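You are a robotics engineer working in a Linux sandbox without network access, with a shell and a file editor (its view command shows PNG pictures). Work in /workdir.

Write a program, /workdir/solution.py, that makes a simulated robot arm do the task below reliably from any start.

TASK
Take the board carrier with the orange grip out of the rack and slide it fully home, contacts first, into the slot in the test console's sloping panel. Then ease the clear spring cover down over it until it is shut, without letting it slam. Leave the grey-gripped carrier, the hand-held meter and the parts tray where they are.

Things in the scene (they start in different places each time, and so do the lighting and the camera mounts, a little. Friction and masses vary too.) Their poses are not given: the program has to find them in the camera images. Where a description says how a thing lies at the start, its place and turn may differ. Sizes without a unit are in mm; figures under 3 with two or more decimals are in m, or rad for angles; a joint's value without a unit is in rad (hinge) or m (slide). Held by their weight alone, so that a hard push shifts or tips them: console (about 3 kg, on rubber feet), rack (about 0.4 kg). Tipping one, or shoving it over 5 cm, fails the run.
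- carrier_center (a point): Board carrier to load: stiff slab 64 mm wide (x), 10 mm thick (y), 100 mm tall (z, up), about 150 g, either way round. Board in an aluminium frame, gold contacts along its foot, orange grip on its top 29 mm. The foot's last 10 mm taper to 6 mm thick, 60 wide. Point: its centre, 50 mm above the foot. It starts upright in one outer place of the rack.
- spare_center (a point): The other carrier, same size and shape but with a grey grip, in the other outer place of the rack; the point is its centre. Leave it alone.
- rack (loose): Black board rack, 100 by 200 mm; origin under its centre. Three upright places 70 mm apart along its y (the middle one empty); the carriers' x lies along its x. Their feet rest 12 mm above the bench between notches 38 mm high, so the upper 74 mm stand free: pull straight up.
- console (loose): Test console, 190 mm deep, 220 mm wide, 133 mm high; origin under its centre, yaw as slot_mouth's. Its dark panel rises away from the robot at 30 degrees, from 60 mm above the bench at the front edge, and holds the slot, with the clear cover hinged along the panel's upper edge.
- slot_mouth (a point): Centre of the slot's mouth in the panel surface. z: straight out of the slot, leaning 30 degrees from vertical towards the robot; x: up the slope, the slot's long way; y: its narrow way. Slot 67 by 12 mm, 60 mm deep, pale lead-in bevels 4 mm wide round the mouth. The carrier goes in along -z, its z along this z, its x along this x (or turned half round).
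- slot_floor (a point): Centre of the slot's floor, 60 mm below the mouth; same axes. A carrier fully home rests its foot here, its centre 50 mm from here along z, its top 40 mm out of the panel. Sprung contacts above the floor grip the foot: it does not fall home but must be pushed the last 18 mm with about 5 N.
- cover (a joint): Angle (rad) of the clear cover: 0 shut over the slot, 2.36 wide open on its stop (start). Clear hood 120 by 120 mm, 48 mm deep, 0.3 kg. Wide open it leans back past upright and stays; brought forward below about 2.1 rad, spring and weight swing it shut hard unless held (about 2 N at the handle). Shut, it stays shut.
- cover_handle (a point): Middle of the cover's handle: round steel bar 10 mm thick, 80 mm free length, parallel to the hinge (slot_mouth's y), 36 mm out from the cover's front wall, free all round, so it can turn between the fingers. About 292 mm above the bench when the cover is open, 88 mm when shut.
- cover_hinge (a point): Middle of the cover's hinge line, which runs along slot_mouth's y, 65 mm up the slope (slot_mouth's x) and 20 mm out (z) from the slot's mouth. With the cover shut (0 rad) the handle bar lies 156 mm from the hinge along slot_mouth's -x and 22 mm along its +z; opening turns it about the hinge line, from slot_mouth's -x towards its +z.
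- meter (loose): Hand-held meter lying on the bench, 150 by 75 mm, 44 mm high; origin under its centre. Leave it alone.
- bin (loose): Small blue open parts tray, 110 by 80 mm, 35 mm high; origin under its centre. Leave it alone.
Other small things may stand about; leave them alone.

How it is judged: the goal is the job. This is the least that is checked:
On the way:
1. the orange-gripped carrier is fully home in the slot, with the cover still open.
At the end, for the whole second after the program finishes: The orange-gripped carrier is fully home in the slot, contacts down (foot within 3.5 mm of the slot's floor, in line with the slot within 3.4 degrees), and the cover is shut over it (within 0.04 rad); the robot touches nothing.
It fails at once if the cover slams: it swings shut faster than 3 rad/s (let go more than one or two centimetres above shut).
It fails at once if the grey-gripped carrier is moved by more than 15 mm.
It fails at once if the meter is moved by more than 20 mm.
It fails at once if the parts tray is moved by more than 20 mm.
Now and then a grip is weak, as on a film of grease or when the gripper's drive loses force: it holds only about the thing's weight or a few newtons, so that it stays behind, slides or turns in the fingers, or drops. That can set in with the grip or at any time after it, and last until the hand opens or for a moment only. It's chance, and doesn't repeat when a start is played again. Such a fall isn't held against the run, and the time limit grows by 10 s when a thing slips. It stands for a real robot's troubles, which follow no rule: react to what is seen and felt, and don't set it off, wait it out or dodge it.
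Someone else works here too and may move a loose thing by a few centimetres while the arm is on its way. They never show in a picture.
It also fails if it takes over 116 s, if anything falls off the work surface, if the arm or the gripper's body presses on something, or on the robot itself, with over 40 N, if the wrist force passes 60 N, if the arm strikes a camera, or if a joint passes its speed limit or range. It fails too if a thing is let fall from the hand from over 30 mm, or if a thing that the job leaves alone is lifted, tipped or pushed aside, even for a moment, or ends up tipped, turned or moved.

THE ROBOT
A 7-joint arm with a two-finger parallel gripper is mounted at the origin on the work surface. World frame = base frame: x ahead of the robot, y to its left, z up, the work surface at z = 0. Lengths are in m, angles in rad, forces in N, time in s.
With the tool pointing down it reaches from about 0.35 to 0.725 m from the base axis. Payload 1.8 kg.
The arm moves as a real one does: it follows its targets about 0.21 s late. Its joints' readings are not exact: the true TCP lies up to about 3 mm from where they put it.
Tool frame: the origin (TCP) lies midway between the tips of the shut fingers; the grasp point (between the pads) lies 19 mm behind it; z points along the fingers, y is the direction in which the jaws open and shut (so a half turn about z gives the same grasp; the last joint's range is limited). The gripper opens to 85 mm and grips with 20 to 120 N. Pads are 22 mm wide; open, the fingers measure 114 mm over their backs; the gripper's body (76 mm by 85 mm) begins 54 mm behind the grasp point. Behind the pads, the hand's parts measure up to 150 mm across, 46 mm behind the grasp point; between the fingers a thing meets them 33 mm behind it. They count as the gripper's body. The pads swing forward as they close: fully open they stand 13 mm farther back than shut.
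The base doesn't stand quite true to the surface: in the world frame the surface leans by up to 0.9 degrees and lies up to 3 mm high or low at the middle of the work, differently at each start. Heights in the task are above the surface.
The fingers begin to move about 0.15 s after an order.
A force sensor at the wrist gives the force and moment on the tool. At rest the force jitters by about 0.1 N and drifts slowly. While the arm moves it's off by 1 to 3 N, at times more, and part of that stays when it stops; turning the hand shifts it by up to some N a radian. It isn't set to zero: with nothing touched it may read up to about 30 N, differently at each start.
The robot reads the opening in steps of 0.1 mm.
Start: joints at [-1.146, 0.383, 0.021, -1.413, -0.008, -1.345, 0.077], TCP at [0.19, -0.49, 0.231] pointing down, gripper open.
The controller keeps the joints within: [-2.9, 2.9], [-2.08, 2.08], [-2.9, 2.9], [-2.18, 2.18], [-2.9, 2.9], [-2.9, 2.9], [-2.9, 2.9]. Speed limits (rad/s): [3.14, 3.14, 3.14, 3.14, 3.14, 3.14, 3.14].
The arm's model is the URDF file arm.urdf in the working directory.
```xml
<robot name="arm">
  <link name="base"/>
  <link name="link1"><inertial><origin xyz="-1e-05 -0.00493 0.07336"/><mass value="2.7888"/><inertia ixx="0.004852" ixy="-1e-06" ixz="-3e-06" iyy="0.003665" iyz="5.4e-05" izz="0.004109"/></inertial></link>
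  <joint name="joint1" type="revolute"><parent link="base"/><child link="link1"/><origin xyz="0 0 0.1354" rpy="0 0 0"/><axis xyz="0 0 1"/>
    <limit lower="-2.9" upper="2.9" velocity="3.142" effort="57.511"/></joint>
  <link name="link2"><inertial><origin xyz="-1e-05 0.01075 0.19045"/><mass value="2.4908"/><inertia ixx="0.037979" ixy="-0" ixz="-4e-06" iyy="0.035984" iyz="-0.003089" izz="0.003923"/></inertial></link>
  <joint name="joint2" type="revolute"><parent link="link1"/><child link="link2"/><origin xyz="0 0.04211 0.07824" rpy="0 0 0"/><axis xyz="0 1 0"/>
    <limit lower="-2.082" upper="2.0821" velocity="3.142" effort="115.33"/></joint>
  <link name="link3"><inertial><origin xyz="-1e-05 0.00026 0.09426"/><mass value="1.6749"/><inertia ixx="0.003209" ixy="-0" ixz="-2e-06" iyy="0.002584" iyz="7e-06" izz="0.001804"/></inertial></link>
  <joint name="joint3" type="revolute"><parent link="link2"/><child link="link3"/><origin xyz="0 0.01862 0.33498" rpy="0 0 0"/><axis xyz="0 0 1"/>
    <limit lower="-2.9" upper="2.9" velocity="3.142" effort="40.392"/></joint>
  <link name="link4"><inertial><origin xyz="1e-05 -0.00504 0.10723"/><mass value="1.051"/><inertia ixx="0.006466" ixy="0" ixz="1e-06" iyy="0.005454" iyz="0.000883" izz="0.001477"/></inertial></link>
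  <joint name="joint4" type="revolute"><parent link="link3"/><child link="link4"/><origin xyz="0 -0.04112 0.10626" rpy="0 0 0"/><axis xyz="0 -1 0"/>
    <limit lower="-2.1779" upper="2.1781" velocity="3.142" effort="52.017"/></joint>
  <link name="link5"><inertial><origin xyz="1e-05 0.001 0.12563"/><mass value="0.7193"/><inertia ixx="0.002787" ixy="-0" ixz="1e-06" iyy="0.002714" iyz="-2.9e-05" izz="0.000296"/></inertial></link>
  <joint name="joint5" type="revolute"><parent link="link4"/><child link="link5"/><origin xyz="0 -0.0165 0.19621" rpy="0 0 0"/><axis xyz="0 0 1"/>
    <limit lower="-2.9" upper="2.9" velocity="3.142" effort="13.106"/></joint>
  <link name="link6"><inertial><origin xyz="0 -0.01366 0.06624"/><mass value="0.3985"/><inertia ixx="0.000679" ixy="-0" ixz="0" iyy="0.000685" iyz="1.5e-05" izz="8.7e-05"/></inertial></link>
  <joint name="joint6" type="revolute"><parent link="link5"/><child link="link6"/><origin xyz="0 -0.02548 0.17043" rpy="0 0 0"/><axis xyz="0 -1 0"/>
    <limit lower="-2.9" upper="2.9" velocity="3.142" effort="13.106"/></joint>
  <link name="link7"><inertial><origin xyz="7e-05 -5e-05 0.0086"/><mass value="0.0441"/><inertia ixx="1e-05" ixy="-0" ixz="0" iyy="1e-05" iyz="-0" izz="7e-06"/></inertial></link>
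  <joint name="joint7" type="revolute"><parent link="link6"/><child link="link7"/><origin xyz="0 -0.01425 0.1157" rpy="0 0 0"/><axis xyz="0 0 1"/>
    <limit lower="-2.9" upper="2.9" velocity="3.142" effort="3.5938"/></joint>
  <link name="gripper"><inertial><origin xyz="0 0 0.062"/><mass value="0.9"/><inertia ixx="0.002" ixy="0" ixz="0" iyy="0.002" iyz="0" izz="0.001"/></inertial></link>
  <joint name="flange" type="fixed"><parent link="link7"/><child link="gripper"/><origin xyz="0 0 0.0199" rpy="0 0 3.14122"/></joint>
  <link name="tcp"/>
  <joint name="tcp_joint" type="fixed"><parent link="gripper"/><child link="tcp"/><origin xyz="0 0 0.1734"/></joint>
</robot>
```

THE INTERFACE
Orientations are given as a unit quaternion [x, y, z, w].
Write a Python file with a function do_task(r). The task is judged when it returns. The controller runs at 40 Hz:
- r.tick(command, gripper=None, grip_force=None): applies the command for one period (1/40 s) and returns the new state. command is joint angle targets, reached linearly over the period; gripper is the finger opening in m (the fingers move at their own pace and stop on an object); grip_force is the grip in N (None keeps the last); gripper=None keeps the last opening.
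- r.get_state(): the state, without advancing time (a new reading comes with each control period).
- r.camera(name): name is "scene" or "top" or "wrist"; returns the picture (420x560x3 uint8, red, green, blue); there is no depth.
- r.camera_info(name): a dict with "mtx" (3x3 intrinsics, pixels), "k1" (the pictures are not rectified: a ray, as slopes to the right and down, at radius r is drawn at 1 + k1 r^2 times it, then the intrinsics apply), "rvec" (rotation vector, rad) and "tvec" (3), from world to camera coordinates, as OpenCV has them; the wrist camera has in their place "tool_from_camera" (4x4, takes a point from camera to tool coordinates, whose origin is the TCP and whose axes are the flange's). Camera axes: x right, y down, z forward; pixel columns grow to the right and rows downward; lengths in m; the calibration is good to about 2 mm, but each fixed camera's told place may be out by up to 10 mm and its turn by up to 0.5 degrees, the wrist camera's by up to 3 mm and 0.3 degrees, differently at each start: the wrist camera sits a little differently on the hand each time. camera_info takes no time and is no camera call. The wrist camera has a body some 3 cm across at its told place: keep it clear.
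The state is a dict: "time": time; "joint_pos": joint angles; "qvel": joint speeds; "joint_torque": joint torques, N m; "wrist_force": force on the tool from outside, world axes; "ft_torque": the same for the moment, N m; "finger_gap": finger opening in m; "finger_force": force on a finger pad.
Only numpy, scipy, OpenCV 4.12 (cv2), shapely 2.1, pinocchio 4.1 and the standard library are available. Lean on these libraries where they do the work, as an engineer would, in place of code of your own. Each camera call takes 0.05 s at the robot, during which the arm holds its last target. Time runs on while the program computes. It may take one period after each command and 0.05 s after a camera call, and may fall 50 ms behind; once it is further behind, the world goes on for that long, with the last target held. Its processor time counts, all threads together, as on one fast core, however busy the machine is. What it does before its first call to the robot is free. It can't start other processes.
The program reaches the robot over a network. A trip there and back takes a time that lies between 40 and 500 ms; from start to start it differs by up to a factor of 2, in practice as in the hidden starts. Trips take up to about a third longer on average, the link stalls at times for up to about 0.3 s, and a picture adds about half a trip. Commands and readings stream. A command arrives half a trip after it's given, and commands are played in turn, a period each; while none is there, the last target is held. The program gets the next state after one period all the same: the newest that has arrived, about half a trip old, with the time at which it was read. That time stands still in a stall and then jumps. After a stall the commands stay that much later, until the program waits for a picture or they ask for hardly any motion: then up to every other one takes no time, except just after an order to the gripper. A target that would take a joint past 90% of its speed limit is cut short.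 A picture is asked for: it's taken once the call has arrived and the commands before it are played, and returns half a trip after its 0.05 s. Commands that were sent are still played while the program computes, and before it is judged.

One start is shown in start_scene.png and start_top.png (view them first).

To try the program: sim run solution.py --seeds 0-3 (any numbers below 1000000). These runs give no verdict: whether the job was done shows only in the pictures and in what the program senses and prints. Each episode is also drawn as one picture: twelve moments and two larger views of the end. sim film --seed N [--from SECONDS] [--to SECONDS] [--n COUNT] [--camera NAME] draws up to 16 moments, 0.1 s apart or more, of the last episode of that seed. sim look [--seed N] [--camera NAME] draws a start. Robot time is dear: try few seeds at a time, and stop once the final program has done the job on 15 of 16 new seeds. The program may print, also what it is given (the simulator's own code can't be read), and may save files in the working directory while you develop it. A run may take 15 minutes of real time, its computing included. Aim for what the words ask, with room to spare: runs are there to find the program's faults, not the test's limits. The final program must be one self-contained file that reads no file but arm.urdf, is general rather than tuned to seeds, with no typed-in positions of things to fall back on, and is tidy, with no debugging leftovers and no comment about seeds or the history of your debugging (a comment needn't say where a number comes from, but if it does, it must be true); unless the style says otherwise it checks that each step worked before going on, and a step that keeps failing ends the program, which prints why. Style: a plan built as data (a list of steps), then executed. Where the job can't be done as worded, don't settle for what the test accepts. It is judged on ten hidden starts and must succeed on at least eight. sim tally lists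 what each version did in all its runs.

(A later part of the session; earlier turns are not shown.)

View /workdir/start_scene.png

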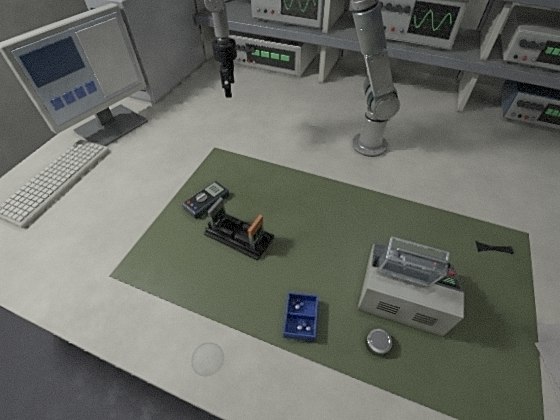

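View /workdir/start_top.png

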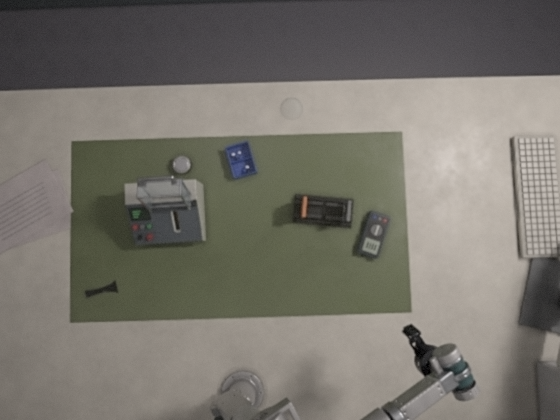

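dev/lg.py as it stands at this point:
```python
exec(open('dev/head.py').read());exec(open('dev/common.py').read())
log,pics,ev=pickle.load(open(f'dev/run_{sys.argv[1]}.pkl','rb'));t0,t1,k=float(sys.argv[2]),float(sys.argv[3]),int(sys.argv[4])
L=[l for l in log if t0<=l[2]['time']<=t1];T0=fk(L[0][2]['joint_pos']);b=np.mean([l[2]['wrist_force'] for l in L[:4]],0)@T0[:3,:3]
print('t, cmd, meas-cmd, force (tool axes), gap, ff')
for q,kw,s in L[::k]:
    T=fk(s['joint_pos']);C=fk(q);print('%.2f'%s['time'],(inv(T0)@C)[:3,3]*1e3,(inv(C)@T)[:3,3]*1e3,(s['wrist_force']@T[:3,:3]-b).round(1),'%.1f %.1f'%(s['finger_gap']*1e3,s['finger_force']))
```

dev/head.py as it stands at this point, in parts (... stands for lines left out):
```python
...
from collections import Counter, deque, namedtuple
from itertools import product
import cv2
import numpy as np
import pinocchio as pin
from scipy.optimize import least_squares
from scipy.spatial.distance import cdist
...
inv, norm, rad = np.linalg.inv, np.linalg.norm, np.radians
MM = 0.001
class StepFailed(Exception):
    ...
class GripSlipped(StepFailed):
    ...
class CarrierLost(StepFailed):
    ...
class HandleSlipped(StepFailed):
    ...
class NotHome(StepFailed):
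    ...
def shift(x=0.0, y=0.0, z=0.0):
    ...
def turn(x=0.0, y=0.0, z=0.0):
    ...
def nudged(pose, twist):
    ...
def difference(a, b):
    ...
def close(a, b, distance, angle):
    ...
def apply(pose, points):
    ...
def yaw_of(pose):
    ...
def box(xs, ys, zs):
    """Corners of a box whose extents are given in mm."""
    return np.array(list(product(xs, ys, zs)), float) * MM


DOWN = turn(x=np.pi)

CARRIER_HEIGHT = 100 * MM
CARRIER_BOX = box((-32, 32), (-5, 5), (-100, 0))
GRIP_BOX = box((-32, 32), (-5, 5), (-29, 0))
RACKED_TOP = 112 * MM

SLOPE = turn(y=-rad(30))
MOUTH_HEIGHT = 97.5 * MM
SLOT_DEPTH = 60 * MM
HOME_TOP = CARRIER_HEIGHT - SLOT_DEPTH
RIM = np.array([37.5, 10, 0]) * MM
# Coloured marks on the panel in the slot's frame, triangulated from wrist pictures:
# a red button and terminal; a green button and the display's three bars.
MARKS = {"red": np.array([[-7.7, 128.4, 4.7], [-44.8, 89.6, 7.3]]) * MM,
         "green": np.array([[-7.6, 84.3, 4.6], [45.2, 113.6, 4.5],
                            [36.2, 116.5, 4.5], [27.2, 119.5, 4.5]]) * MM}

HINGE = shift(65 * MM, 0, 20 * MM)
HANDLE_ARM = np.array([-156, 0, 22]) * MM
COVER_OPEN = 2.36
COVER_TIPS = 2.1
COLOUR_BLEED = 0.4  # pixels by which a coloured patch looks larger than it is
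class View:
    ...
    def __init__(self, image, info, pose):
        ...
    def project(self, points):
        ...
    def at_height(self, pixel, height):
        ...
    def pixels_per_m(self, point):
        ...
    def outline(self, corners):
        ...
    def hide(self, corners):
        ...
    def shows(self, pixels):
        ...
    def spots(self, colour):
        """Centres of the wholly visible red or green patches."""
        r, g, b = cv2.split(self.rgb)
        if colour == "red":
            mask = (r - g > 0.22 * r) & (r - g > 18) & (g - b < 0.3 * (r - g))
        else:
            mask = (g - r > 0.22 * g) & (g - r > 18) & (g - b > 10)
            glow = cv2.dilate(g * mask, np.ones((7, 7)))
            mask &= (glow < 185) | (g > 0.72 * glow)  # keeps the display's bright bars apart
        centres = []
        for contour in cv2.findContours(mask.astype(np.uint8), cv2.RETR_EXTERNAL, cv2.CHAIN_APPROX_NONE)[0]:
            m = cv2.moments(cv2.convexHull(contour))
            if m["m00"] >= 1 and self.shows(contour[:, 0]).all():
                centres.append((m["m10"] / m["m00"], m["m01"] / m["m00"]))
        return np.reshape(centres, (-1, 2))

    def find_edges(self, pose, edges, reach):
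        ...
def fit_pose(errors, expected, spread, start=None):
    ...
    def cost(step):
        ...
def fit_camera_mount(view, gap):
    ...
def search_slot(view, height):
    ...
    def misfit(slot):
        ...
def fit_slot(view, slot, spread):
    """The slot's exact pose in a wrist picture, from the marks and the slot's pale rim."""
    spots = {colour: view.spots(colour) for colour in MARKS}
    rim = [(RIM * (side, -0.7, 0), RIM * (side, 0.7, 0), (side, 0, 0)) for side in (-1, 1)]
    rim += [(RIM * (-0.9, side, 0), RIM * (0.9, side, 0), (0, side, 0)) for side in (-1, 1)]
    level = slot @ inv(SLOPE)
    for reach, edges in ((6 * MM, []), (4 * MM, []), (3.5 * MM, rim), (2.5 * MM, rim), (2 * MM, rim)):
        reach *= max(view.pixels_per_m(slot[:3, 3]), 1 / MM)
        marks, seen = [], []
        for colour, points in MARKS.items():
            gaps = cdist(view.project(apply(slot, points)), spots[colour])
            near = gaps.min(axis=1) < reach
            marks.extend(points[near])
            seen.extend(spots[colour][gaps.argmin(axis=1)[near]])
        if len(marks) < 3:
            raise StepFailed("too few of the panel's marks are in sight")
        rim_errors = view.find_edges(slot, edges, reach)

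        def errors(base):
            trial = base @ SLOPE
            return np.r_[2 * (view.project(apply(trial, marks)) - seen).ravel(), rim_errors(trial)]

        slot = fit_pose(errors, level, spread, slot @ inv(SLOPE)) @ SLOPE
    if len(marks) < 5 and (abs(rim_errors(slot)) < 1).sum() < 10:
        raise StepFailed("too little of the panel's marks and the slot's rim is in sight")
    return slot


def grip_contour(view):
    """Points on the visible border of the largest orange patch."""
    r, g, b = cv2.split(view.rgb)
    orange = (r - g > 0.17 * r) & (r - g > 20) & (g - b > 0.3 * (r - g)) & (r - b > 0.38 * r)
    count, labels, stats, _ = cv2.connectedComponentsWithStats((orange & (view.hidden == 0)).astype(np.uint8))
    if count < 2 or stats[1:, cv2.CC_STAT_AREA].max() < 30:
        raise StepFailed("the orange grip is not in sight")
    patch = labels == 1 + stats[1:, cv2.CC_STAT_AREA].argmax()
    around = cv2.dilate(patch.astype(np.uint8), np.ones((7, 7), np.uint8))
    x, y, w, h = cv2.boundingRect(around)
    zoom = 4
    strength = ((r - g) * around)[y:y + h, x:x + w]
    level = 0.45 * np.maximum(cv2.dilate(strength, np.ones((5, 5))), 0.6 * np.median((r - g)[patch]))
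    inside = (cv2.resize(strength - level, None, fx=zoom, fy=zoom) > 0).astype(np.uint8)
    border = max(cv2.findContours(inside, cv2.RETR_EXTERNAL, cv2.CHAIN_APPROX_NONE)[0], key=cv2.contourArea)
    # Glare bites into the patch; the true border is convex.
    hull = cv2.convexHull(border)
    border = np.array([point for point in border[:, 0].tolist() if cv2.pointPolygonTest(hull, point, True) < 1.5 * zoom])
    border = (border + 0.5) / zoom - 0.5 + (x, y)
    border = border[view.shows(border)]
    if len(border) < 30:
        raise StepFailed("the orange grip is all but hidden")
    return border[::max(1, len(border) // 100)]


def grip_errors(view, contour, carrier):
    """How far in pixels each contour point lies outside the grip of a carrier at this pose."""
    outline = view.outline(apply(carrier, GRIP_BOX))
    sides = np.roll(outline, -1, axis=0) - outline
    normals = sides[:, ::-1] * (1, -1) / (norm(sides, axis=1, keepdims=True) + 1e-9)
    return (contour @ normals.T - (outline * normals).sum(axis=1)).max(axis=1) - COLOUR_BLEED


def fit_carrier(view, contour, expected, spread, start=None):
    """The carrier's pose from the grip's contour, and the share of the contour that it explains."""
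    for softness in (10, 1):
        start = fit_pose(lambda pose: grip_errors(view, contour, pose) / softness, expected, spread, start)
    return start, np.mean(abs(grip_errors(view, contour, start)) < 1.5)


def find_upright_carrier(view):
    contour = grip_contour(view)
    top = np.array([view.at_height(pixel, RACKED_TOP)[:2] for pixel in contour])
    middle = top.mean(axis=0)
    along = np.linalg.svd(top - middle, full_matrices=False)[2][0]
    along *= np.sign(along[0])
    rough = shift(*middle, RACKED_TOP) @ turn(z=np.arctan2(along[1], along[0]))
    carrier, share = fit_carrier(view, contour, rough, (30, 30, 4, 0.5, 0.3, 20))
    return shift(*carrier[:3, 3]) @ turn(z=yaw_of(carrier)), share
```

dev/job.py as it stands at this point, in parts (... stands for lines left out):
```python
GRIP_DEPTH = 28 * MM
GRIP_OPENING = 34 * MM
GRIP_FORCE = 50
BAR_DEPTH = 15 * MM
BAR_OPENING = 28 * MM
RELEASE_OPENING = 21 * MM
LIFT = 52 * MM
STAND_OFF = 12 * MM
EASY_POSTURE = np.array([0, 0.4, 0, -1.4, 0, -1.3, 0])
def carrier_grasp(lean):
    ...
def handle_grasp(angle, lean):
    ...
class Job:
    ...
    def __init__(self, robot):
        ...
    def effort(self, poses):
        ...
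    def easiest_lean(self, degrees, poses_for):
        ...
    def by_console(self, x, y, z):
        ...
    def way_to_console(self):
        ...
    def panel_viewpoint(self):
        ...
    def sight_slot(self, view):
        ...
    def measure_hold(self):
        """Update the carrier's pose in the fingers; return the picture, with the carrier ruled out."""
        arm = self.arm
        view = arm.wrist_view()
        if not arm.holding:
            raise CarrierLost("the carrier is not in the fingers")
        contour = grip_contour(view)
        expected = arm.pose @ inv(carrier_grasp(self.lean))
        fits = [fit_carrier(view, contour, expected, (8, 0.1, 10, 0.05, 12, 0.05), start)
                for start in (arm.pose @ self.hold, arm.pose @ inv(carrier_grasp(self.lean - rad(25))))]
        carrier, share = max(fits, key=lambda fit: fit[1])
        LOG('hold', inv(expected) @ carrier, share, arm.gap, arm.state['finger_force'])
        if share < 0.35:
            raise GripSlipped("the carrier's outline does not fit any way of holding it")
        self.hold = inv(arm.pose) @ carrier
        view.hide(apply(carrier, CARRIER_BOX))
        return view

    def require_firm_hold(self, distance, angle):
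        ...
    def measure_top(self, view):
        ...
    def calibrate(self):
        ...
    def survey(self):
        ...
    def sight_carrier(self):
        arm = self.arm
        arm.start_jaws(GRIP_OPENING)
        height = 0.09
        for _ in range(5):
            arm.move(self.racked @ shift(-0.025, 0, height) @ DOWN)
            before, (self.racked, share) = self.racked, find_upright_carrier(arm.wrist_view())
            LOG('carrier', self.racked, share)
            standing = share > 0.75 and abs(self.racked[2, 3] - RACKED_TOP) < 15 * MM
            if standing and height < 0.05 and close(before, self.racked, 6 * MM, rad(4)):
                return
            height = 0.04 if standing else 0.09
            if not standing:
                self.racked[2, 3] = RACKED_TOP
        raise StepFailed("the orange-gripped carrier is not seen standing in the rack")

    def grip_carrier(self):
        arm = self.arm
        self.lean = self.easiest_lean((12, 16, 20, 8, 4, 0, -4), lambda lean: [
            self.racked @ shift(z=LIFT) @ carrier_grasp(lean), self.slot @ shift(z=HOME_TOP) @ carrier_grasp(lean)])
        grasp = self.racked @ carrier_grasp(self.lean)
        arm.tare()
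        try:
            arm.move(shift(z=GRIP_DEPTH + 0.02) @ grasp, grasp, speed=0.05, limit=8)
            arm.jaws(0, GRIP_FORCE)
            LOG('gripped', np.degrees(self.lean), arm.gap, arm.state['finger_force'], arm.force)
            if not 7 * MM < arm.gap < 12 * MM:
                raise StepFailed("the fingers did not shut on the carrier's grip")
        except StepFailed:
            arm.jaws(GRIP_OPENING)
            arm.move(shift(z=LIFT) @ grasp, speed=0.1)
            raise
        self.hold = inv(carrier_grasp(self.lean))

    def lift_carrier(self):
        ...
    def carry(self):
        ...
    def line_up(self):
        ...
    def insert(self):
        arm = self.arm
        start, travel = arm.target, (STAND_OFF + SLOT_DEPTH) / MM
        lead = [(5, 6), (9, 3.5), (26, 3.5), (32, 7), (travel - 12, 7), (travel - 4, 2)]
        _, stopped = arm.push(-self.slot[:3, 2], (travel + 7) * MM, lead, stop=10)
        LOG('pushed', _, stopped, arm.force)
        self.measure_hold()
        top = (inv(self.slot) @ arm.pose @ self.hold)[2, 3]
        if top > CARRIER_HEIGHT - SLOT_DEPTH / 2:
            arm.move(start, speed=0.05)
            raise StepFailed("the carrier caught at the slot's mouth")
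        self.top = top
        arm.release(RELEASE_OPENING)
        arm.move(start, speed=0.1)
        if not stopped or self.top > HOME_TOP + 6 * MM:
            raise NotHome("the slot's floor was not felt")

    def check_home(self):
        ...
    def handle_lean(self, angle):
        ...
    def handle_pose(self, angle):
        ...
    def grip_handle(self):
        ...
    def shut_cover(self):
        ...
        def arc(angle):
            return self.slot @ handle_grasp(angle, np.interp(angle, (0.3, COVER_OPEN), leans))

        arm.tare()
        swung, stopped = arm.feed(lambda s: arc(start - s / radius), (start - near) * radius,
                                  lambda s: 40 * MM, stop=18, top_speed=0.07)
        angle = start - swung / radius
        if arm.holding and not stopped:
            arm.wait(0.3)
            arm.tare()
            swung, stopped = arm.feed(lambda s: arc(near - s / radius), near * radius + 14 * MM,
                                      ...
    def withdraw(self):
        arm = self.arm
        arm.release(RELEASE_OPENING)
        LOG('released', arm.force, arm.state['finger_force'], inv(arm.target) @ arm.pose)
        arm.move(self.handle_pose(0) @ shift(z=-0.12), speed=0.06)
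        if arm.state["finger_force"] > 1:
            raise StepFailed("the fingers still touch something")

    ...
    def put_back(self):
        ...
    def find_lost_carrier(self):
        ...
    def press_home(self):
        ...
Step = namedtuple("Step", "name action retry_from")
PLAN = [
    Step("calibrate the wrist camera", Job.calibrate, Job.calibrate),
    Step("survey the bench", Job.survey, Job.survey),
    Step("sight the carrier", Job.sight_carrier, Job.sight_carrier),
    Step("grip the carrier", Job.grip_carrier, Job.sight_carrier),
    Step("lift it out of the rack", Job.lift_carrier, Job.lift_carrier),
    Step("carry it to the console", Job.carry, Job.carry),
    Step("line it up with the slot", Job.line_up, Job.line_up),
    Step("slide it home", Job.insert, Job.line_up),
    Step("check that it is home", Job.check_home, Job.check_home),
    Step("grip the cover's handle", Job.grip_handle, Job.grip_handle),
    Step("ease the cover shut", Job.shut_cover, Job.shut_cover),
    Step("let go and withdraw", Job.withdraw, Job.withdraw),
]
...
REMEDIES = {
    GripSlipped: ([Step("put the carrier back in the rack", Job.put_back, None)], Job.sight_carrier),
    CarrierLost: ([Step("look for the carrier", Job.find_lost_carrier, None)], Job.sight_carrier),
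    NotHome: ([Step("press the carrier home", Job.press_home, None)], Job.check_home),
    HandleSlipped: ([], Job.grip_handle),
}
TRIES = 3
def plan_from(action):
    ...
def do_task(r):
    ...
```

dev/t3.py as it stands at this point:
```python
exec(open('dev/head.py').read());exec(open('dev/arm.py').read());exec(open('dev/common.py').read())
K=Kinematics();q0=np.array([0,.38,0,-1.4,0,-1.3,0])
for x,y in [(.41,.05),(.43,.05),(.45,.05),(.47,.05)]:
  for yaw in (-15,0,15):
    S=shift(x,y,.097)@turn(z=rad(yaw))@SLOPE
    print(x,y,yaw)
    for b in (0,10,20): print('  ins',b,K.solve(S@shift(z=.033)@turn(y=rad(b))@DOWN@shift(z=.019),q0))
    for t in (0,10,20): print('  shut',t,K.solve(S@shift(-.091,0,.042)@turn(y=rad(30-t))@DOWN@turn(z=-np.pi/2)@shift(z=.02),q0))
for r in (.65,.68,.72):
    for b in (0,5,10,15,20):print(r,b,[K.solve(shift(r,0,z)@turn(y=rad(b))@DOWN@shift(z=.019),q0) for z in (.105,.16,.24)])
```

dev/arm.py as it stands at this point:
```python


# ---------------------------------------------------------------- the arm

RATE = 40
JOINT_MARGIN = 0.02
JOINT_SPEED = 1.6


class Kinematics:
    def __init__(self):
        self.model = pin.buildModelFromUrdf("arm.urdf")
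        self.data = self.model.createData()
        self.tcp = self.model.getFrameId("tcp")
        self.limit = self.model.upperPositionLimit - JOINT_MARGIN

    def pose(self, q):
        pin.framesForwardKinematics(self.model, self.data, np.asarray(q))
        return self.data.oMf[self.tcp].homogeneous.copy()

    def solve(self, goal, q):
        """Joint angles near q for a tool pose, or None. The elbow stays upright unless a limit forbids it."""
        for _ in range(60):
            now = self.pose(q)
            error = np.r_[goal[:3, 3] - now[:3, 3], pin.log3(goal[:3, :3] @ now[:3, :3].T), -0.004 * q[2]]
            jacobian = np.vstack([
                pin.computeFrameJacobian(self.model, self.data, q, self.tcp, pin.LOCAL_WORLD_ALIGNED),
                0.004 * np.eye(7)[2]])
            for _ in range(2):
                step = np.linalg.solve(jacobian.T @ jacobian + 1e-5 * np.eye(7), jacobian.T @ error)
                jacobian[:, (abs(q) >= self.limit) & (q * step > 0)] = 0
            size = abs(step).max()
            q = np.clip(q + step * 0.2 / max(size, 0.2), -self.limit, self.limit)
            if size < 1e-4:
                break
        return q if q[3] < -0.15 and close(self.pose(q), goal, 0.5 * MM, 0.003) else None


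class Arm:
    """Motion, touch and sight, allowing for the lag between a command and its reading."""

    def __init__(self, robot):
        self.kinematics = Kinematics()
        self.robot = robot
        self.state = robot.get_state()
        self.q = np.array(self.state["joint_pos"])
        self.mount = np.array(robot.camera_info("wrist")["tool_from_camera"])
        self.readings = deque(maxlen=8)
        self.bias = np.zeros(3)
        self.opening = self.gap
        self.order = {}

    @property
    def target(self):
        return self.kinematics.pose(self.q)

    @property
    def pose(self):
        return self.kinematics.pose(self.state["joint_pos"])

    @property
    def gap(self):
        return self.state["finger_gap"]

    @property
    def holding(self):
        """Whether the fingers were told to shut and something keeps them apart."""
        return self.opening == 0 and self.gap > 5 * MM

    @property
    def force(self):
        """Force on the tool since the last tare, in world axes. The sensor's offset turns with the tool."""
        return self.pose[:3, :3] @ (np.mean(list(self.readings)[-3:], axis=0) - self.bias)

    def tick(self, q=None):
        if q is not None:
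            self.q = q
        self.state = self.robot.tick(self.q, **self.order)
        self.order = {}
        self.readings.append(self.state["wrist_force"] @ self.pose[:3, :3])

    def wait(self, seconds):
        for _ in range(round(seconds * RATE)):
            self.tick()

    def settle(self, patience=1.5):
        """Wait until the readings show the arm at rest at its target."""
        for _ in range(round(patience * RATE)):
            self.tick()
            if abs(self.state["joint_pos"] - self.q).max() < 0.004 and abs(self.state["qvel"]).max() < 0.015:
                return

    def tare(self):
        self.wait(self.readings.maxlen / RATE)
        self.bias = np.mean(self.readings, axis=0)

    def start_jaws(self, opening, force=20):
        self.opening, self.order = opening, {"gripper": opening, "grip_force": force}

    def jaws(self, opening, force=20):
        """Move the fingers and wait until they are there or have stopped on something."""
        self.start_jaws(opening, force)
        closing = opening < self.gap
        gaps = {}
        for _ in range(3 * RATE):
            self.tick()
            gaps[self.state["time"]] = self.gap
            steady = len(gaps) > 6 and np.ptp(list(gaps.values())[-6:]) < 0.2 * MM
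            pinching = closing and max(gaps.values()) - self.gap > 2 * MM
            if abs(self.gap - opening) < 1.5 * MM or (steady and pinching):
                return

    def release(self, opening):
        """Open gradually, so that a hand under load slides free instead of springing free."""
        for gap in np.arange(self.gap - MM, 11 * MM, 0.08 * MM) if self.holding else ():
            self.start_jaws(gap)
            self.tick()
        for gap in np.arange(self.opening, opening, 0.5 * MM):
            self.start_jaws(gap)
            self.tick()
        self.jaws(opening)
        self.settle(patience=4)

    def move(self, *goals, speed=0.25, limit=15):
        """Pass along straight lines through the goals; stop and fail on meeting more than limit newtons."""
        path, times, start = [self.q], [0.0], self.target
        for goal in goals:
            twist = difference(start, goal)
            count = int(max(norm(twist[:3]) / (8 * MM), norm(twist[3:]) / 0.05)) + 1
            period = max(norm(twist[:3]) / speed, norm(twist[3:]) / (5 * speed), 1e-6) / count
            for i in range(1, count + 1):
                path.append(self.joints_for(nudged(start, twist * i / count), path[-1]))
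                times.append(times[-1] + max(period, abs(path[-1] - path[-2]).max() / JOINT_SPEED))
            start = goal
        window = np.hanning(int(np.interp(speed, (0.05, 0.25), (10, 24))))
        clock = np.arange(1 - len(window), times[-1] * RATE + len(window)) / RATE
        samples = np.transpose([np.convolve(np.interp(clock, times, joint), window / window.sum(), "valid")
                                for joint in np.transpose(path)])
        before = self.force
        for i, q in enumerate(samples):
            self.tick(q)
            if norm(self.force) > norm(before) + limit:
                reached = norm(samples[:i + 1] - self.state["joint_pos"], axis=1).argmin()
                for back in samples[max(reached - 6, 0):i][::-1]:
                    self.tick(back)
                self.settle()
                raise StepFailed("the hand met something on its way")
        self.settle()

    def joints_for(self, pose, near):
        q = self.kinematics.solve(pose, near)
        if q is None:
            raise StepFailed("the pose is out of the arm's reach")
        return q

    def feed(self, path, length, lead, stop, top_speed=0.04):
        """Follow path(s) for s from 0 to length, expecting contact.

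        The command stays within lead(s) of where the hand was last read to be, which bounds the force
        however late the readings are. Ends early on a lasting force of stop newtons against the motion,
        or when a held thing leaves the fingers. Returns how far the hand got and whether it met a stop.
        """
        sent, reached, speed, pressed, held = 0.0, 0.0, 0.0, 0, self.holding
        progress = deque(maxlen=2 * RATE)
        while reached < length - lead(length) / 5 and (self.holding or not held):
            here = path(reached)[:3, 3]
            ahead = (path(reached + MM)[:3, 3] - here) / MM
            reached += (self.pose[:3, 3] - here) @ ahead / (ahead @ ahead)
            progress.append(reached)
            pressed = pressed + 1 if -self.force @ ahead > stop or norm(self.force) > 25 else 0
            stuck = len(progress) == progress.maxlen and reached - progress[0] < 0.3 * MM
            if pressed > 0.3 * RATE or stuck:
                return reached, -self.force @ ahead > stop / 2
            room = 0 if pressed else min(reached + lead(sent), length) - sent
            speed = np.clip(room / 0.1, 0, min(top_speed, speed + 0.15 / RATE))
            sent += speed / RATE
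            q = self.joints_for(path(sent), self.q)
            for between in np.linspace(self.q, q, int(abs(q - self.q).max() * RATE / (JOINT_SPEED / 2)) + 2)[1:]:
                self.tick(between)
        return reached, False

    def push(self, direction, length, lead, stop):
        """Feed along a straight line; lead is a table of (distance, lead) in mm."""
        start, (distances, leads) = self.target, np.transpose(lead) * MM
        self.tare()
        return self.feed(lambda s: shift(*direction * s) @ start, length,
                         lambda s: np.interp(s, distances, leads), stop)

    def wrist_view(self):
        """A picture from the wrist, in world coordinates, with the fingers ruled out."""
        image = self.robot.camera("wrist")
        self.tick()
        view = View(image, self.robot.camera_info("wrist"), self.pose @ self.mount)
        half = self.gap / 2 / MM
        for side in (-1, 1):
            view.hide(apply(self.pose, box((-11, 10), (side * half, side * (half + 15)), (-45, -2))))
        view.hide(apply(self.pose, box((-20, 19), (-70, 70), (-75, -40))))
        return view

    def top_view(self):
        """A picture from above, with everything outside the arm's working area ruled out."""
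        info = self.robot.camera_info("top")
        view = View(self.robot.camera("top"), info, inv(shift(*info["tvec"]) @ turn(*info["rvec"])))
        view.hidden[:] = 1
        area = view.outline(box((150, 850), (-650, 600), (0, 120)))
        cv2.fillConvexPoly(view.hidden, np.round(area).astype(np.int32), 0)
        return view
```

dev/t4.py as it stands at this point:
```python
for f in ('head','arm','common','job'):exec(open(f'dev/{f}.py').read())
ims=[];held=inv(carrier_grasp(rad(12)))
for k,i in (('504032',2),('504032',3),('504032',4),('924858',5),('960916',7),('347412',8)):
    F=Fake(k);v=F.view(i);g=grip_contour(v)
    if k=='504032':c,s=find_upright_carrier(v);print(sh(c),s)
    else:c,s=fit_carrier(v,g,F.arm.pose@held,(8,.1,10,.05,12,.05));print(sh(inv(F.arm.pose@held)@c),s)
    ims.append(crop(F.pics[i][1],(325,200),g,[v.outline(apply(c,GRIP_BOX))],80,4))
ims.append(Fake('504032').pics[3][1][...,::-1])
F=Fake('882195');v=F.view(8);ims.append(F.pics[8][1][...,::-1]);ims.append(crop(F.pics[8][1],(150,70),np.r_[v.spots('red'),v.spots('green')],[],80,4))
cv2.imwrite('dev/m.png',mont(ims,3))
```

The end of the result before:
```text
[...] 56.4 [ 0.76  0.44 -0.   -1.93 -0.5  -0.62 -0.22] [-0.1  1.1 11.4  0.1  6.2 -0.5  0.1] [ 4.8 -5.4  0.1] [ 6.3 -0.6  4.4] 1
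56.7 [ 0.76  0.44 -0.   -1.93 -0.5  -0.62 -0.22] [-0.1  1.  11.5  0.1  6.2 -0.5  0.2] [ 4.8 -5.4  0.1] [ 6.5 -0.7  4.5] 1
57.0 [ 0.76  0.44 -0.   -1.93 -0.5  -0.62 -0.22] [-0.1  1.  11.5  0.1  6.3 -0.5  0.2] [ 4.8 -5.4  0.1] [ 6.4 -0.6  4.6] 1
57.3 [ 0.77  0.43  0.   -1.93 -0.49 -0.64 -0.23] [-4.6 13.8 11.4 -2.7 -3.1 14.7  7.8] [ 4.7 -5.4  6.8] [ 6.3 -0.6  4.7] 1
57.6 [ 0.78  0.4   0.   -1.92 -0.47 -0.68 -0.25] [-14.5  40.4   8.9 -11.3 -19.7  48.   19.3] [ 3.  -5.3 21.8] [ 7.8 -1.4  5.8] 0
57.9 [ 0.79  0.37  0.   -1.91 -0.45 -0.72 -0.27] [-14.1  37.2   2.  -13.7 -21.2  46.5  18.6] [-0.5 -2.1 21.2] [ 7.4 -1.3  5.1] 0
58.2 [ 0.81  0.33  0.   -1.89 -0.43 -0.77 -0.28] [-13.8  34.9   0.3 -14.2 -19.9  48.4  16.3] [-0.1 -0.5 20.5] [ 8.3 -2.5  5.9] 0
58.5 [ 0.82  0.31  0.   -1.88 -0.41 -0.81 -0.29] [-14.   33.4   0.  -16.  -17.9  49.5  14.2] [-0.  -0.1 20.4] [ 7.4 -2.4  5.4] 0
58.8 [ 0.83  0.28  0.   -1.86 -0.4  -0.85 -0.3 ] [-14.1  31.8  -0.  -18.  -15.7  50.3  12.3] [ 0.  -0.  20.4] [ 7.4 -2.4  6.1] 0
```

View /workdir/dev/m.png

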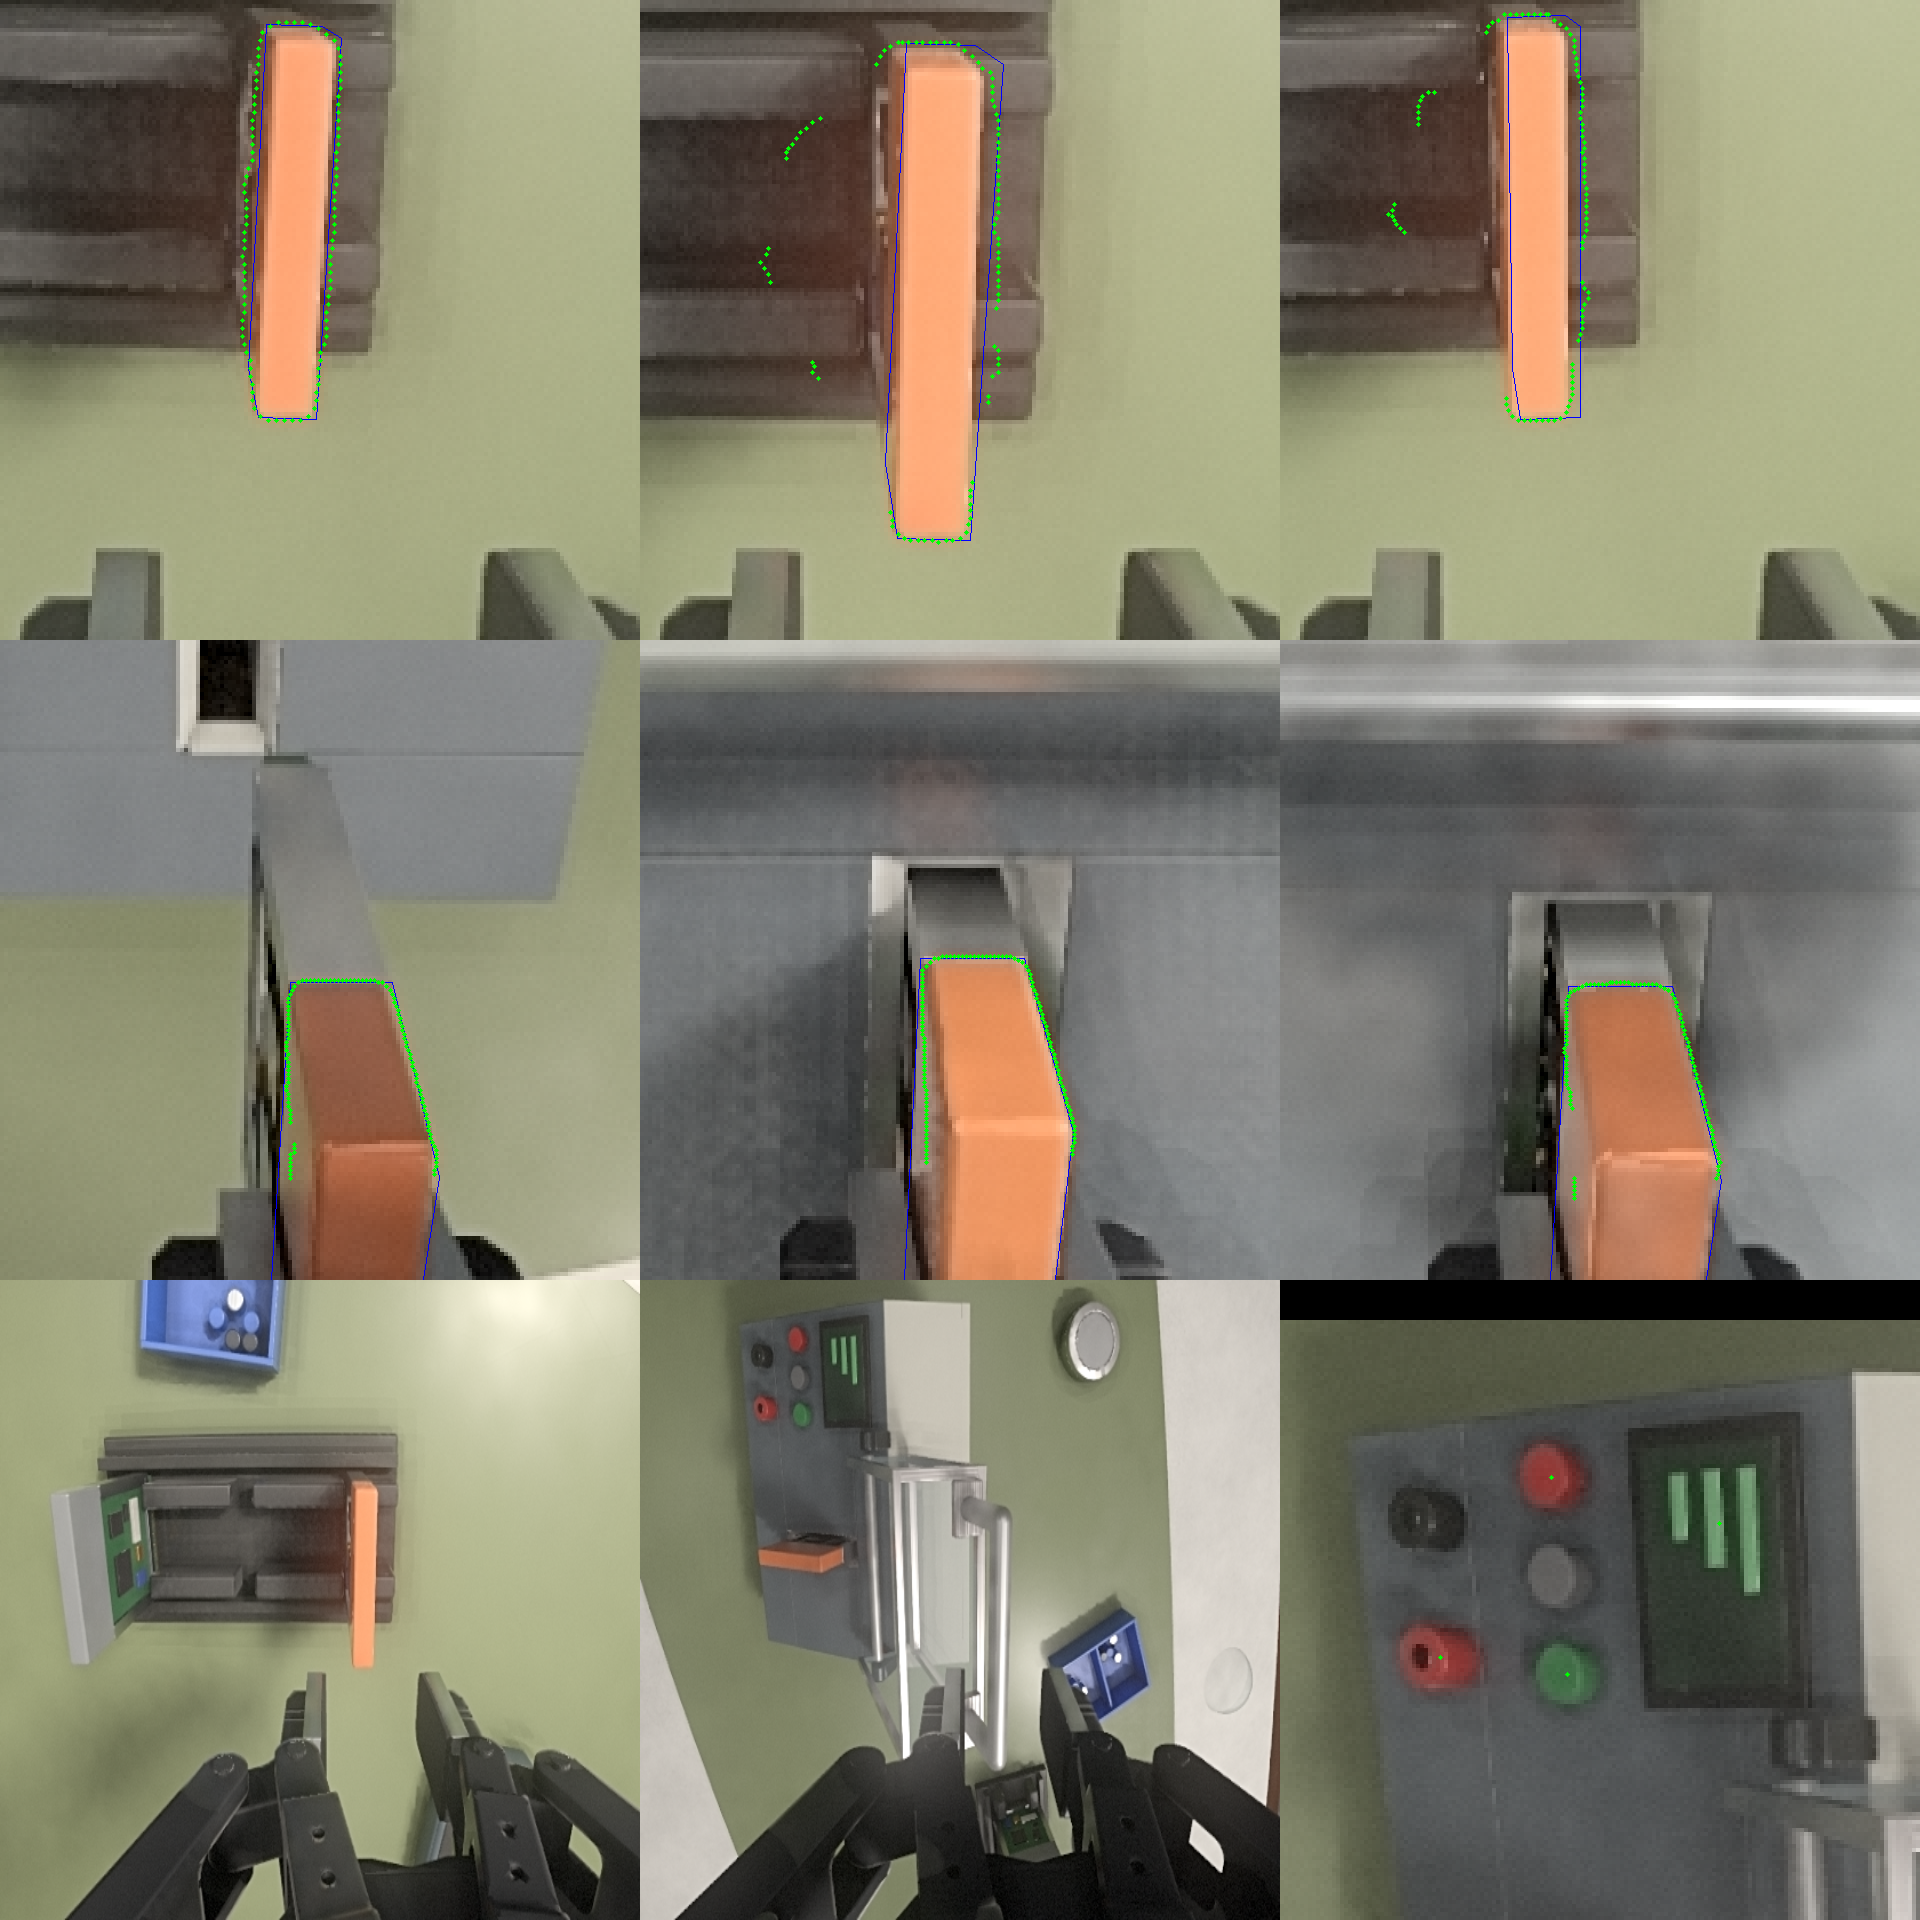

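```bash
cd /workdir; python3 - <<'E'
exec(open('dev/sub.py').read())
between('dev/head.py',"def grip_contour","def grip_errors",'''def largest_patch(mask):
    count, labels, stats, _ = cv2.connectedComponentsWithStats(mask.astype(np.uint8))
    if count < 2 or stats[1:, cv2.CC_STAT_AREA].max() < 30:
        raise StepFailed("the orange grip is not in sight")
    return labels == 1 + stats[1:, cv2.CC_STAT_AREA].argmax()


def grip_contour(view):
    """Points on the visible border of the orange grip."""
    r, g, b = cv2.split(view.rgb)
    tint = r - g
    patch = largest_patch((tint > 0.17 * r) & (tint > 20) & (g - b > 0.3 * tint) & (r - b > 0.38 * r)
                          & (view.hidden == 0))
    # The grip casts an orange glow on what is near it, which is much darker than the grip itself.
    bright = r > 0.45 * np.percentile(r[patch], 75)
    patch = largest_patch(patch & bright)
    around = cv2.dilate(patch.astype(np.uint8), np.ones((7, 7)))
    high = np.maximum(cv2.dilate(tint, np.ones((5, 5))), 0.6 * np.median(tint[patch]))
    low = np.clip(cv2.erode(tint, np.ones((5, 5))), 0, 0.4 * high)
    x, y, w, h = cv2.boundingRect(around)
    zoom = 4
    inside = cv2.resize((tint * around - (high + low) / 2)[y:y + h, x:x + w], None, fx=zoom, fy=zoom) > 0
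    borders = cv2.findContours(inside.astype(np.uint8), cv2.RETR_EXTERNAL, cv2.CHAIN_APPROX_NONE)[0]
    border = max(borders, key=cv2.contourArea)[:, 0]
    # Glare bites into the patch; the true border is convex.
    hull = cv2.convexHull(border)
    border = border[[cv2.pointPolygonTest(hull, point, True) < 2 * zoom for point in border.tolist()]]
    border = (border + 0.5) / zoom - 0.5 + (x, y)
    border = border[view.shows(border)]
    if len(border) < 30:
        raise StepFailed("the orange grip is all but hidden")
    return border[::max(1, len(border) // 100)]


''')
sub('dev/head.py',("def find_upright_carrier",'''def fit_held_carrier(view, expected, starts):
    """Like fit_carrier, for a carrier that can only slide and turn between the pads.

    The crease between the grip's top and its end face fixes the turn better than the contour does.
    """
    spread = (8, 0.1, 10, 0.05, 12, 0.05)
    contour = grip_contour(view)
    carrier, share = max((fit_carrier(view, contour, expected, spread, start) for start in starts),
                         key=lambda fit: fit[1])
    crease = np.linspace((32, -3, 0), (32, 3, 0), 12) * MM
    offsets = np.arange(-10, 10.1, 0.5)
    scan = view.project(apply(carrier, crease))[:, None] + offsets[:, None] * (0, 1)
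    level = cv2.remap(view.rgb, scan.astype(np.float32), None, cv2.INTER_LINEAR).mean(axis=(0, 2))
    change = abs(np.gradient(level, offsets))
    if change.max() < 4:
        return carrier, share
    row = scan[:, change.argmax(), 1]
    return fit_pose(lambda pose: np.r_[grip_errors(view, contour, pose),
                                       (view.project(apply(pose, crease))[:, 1] - row) / 2],
                    expected, spread, carrier), share


def find_upright_carrier'''),
('''"green": np.array([[-7.6, 84.3, 4.6], [45.2, 113.6, 4.5],
                            [36.2''','''"green": np.array([[-7.6, 84.3, 4.6]]) * MM,
         "lit green": np.array([[45.2, 113.6, 4.5], [36.2'''),
("# a red button and terminal; a green button and the display's three bars.","# a red button and terminal, a green button, and the display's three bars."),
('''            glow = cv2.dilate(g * mask, np.ones((7, 7)))
            mask &= (glow < 185) | (g > 0.72 * glow)  # keeps the display's bright bars apart
''','''        if colour == "lit green":
            mask &= g > 0.7 * cv2.dilate(g * mask, np.ones((7, 7)))
'''),("len(marks) < 5 and","len(marks) < 4 and"))
between('dev/job.py',"        contour = grip_contour(view)\n        expected","        LOG('hold'",'''        expected, swung = (arm.pose @ inv(carrier_grasp(self.lean - swing)) for swing in rad((0, 25)))
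        carrier, share = fit_held_carrier(view, expected, (arm.pose @ self.hold, swung))
''')
sub('dev/job.py',("near * radius + 14 * MM","near * radius + 18 * MM"),
("        arm.release(RELEASE_OPENING)\n        LOG('rel","        arm.release(RELEASE_OPENING)\n        if arm.state[\"finger_force\"] > 0.2:\n            arm.release(BAR_OPENING)\n        LOG('rel"))
between('dev/job.py',"            before, (self.racked, share)","    def grip_carrier",'''            seen, share = find_upright_carrier(arm.wrist_view())
            LOG('carrier', seen, share)
            if not close(self.racked, seen, 80 * MM, rad(40)):
                break
            before, self.racked = self.racked, seen
            standing = share > 0.6 and abs(seen[2, 3] - RACKED_TOP) < 15 * MM
            if standing and height < 0.05 and close(before, seen, 6 * MM, rad(4)):
                return
            height = 0.04 if standing else 0.09
            if not standing:
                self.racked[2, 3] = RACKED_TOP
        raise StepFailed("the orange-gripped carrier is not seen standing in the rack")

''')
sub('dev/arm.py',("self.settle(patience=4)","self.settle()"),("def settle(self, patience=1.5)","def settle(self)"),("round(patience * RATE)","round(1.5 * RATE)"))
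E
cat > dev/t6.py <<'E'
for f in ('head','arm','common','job'):exec(open(f'dev/{f}.py').read())
Fs={f[8:14]:Fake(f[8:14]) for f in sorted(glob.glob('dev/run_*'))}
for COLOUR_BLEED in map(float,sys.argv[1:]):
  A=[];H=[]
  for k,F in Fs.items():
    (a,s1),(b,s2)=[find_upright_carrier(F.view(i)) for i in (2,3)];t,_=find_upright_carrier(F.view(1));S=search_slot(F.view(1),.0975)
    held=inv(carrier_grasp(rad({'156091':20,'882195':8}.get(k,12))));hs=[];n=0;dS=[];tops=[];sp=(30,30,4,.5,.5,10)
    for i in range(4,len(F.pics)):
        v=F.view(i);T=F.arm.pose
        if .007<F.arm.gap<.011 and T[0,0]>.6:
            c,s=fit_held_carrier(v,T@held,[T@held,T@held@turn(y=.4)]);d=inv(T@held)@c;hs.append([apply(d,[0,0,-.1])[0]*1e3,*sh(d)[[2,4]],s])
        if abs(T[0,0])<.5 and T[2,3]>.3:
            g=grip_contour(v);v.hide(apply(S,box((-32,32),(-5,5),(0,40))));S1=fit_slot(v,search_slot(v,S[2,3]),sp);dS=sh(inv(S)@S1)[[0,1,3]]
            tops=sh(inv(S1)@fit_carrier(v,g,S1@shift(z=.04),(1,.4,20,.4,1,.7))[0])[2:3]
        elif T[0,0]>.6 and norm((T-S)[:2,3])<.12 and F.arm.gap<.011: S=fit_slot(v,search_slot(v,S[2,3]),sp);sp=(30,30,.5,.15,.15,10)
    A.append(sh(inv(a)@b)[:4]);H+=hs;hs=np.reshape(hs,(-1,4))
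    print(k,A[-1].round(1),'%.2f %.2f z%.0f top%.0f'%(s1,s2,b[2,3]*1e3,norm((t-b)[:2,3])*1e3),'foot',hs[:,0].round(1),'z',hs[:,1].round(1),'p',hs[:,2].round(1),hs[:,3].round(1),np.round(dS,1),np.round(tops,1))
  print(COLOUR_BLEED,np.mean(A,0),np.std(A,0),np.mean(H,0),np.std(H,0))
E
python3 dev/t6.py 0 ; python3 dev/t6.py -0.3 0.3 | grep -v foot
```

```text
130008 [0.2 0.1 0.8 0.1] 1.00 1.00 z111 top11 foot [-4.4 -4.3 -4.3 -4.  -4.1] z [-3.3 -3.9 -3.3 -3.8 -2.9] p [1.5 1.2 1.4 1.1 1.3] [1. 1. 1. 1. 1.] [0.9 1.1 0. ] [38.]
156091 [-0.8 -0.2 -1.6 -0.1] 1.00 0.99 z108 top6 foot [-1.  -1.7 -1.5 -2.8] z [0.1 0.5 1.6 0.7] p [-0.2  0.2  0.6  1. ] [0.8 0.7 1.  0.7] [ 1.  -0.   0.3] [38.9]
189492 [-0.4  0.1 -0.1  0.2] 1.00 0.98 z108 top13 foot [-3.  -3.  -3.2 -2.7] z [-1.5 -2.4 -2.  -1.2] p [1.1 0.6 0.8 0.8] [1.  1.  0.8 1. ] [0.6 1.2 0.1] [38.9]
342283 [0.6 0.  2.7 0. ] 1.00 0.99 z107 top14 foot [-2.9 -3.2 -4.9 -5.  -5. ] z [-2.3 -2.5 -3.5 -2.9 -2.6] p [1.2 1.3 2.  2.2 2.3] [1.  0.9 1.  0.8 0.9] [-0.4 -0.3 -0.4] [38.7]
347412 [1.3 0.3 4.5 0.2] 1.00 0.99 z111 top8 foot [ 0.6 -2.6 -2.8 -2.8 -2.5] z [-1.9 -0.7 -1.1 -1.1 -0.1] p [-1.5  0.8  0.8  0.8  0.9] [1.  0.9 0.8 0.8 0.7] [-0.2  1.1 -0.1] [40.]
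453780 [-0.1 -0.   0.4  0.1] 0.96 0.98 z106 top2 foot [-3.4 -3.1 -2.8 -3.7] z [0.3 0.  0.3 0.6] p [1.7 1.3 1.2 1.8] [0.9 1.  0.8 0.8] [-0.2  1.6  0.1] [39.3]
504032 [-0.2 -0.9  3.5 -0. ] 1.00 0.90 z110 top9 foot [] z [] p [] [] [] []
517560 [-1.9 -0.6 -3.   0.1] 1.00 1.00 z109 top9 foot [-3.  -2.9 -2.7 -2.3] z [0.4 1.9 1.8 2.4] p [1.5 1.8 1.7 1.5] [0.8 0.7 0.7 0.7] [0.7 0.9 0.3] [40.1]
581328 [0.1 1.7 1.4 0.2] 1.00 0.99 z110 top6 foot [-0.6 -3.2 -2.9 -4.3] z [-1.4 -0.2 -0.1  0.9] p [-1.   1.1  0.9  2.2] [0.8 0.9 0.9 0.8] [1.2 0.6 0.5] [40.3]
672110 [0.8 0.6 1.2 0.1] 1.00 0.95 z111 top17 foot [-5.  -5.7 -5.5 -5.5] z [-4.2 -4.4 -4.2 -4.1] p [1.5 1.7 1.7 1.7] [1. 1. 1. 1.] [ 0.4  1.3 -0. ] [39.3]
707785 [ 1.  -0.3 -0.   0.1] 0.99 0.97 z110 top1 foot [-2.4 -2.5 -2.9 -2.3] z [-0.1  0.8  0.5  1.5] p [0.7 1.1 1.2 1.1] [1.  0.9 0.8 0.6] [0.3 0.7 0.2] [39.]
770241 [ 0.1 -0.2  0.   0. ] 1.00 1.00 z106 top7 foot [-3.   1.2  0.2 -1.6] z [-2.2 -0.9 -1.7 -1.8] p [ 0.8 -1.5 -1.2 -0.2] [0.8 1.  1.  0.9] [ 0.2  0.4 -0. ] [38.6]
882195 [ 0.9  0.2  2.1 -0.1] 1.00 1.00 z103 top6 foot [-2.5 -2.9 -0.6 -2.7] z [-1.6 -1.6 -1.9 -0.9] p [ 1.1  1.2 -0.4  1.2] [1.  0.8 0.7 0.7] [-0.8 -0.1 -0.3] [38.6]
897877 [ 0.4 -0.   1.1 -0. ] 1.00 1.00 z113 top11 foot [-2.3 -2.  -4.2 -4.1 -4.3] z [-2.4 -3.7 -3.3 -3.1 -2.3] p [0.8 0.1 1.5 1.5 1.9] [1.  1.  1.  0.8 1. ] [-0.7  0.5 -0.1] [39.9]
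924858 [-0.6  0.2 -0.4  0.2] 1.00 0.97 z102 top7 foot [-2.7 -2.4 -3.1 -2.8 -2.8] z [-1.3 -0.3  0.1 -0.3 -0.1] p [0.7 0.9 1.4 1.1 1. ] [1.  0.9 0.8 0.8 0.7] [0.8 0.3 0.1] [40.9]
960916 [ 0.5  0.2  2.7 -0. ] 1.00 1.00 z109 top8 foot [-2.5 -1.8 -2.7 -2.1] z [0.3 0.7 0.6 1.1] p [1.2 0.8 1.4 1.1] [0.9 0.9 0.8 0.8] [-0.4  1.2 -0.1] [38.8]
0.0 [0.11 0.08 0.96 0.06] [0.78 0.54 1.81 0.09] [-2.91 -1.14  1.    0.88] [1.35 1.75 0.79 0.11]
-0.3 [0.04 0.05 0.27 0.07] [0.73 0.52 1.74 0.1 ] [-2.37 -0.56  0.94  0.89] [1.31 1.59 0.78 0.1 ]
0.3 [0.19 0.11 1.72 0.05] [0.8  0.55 1.78 0.1 ] [-3.01 -1.6   0.82  0.85] [2.49 1.89 1.49 0.12]
```

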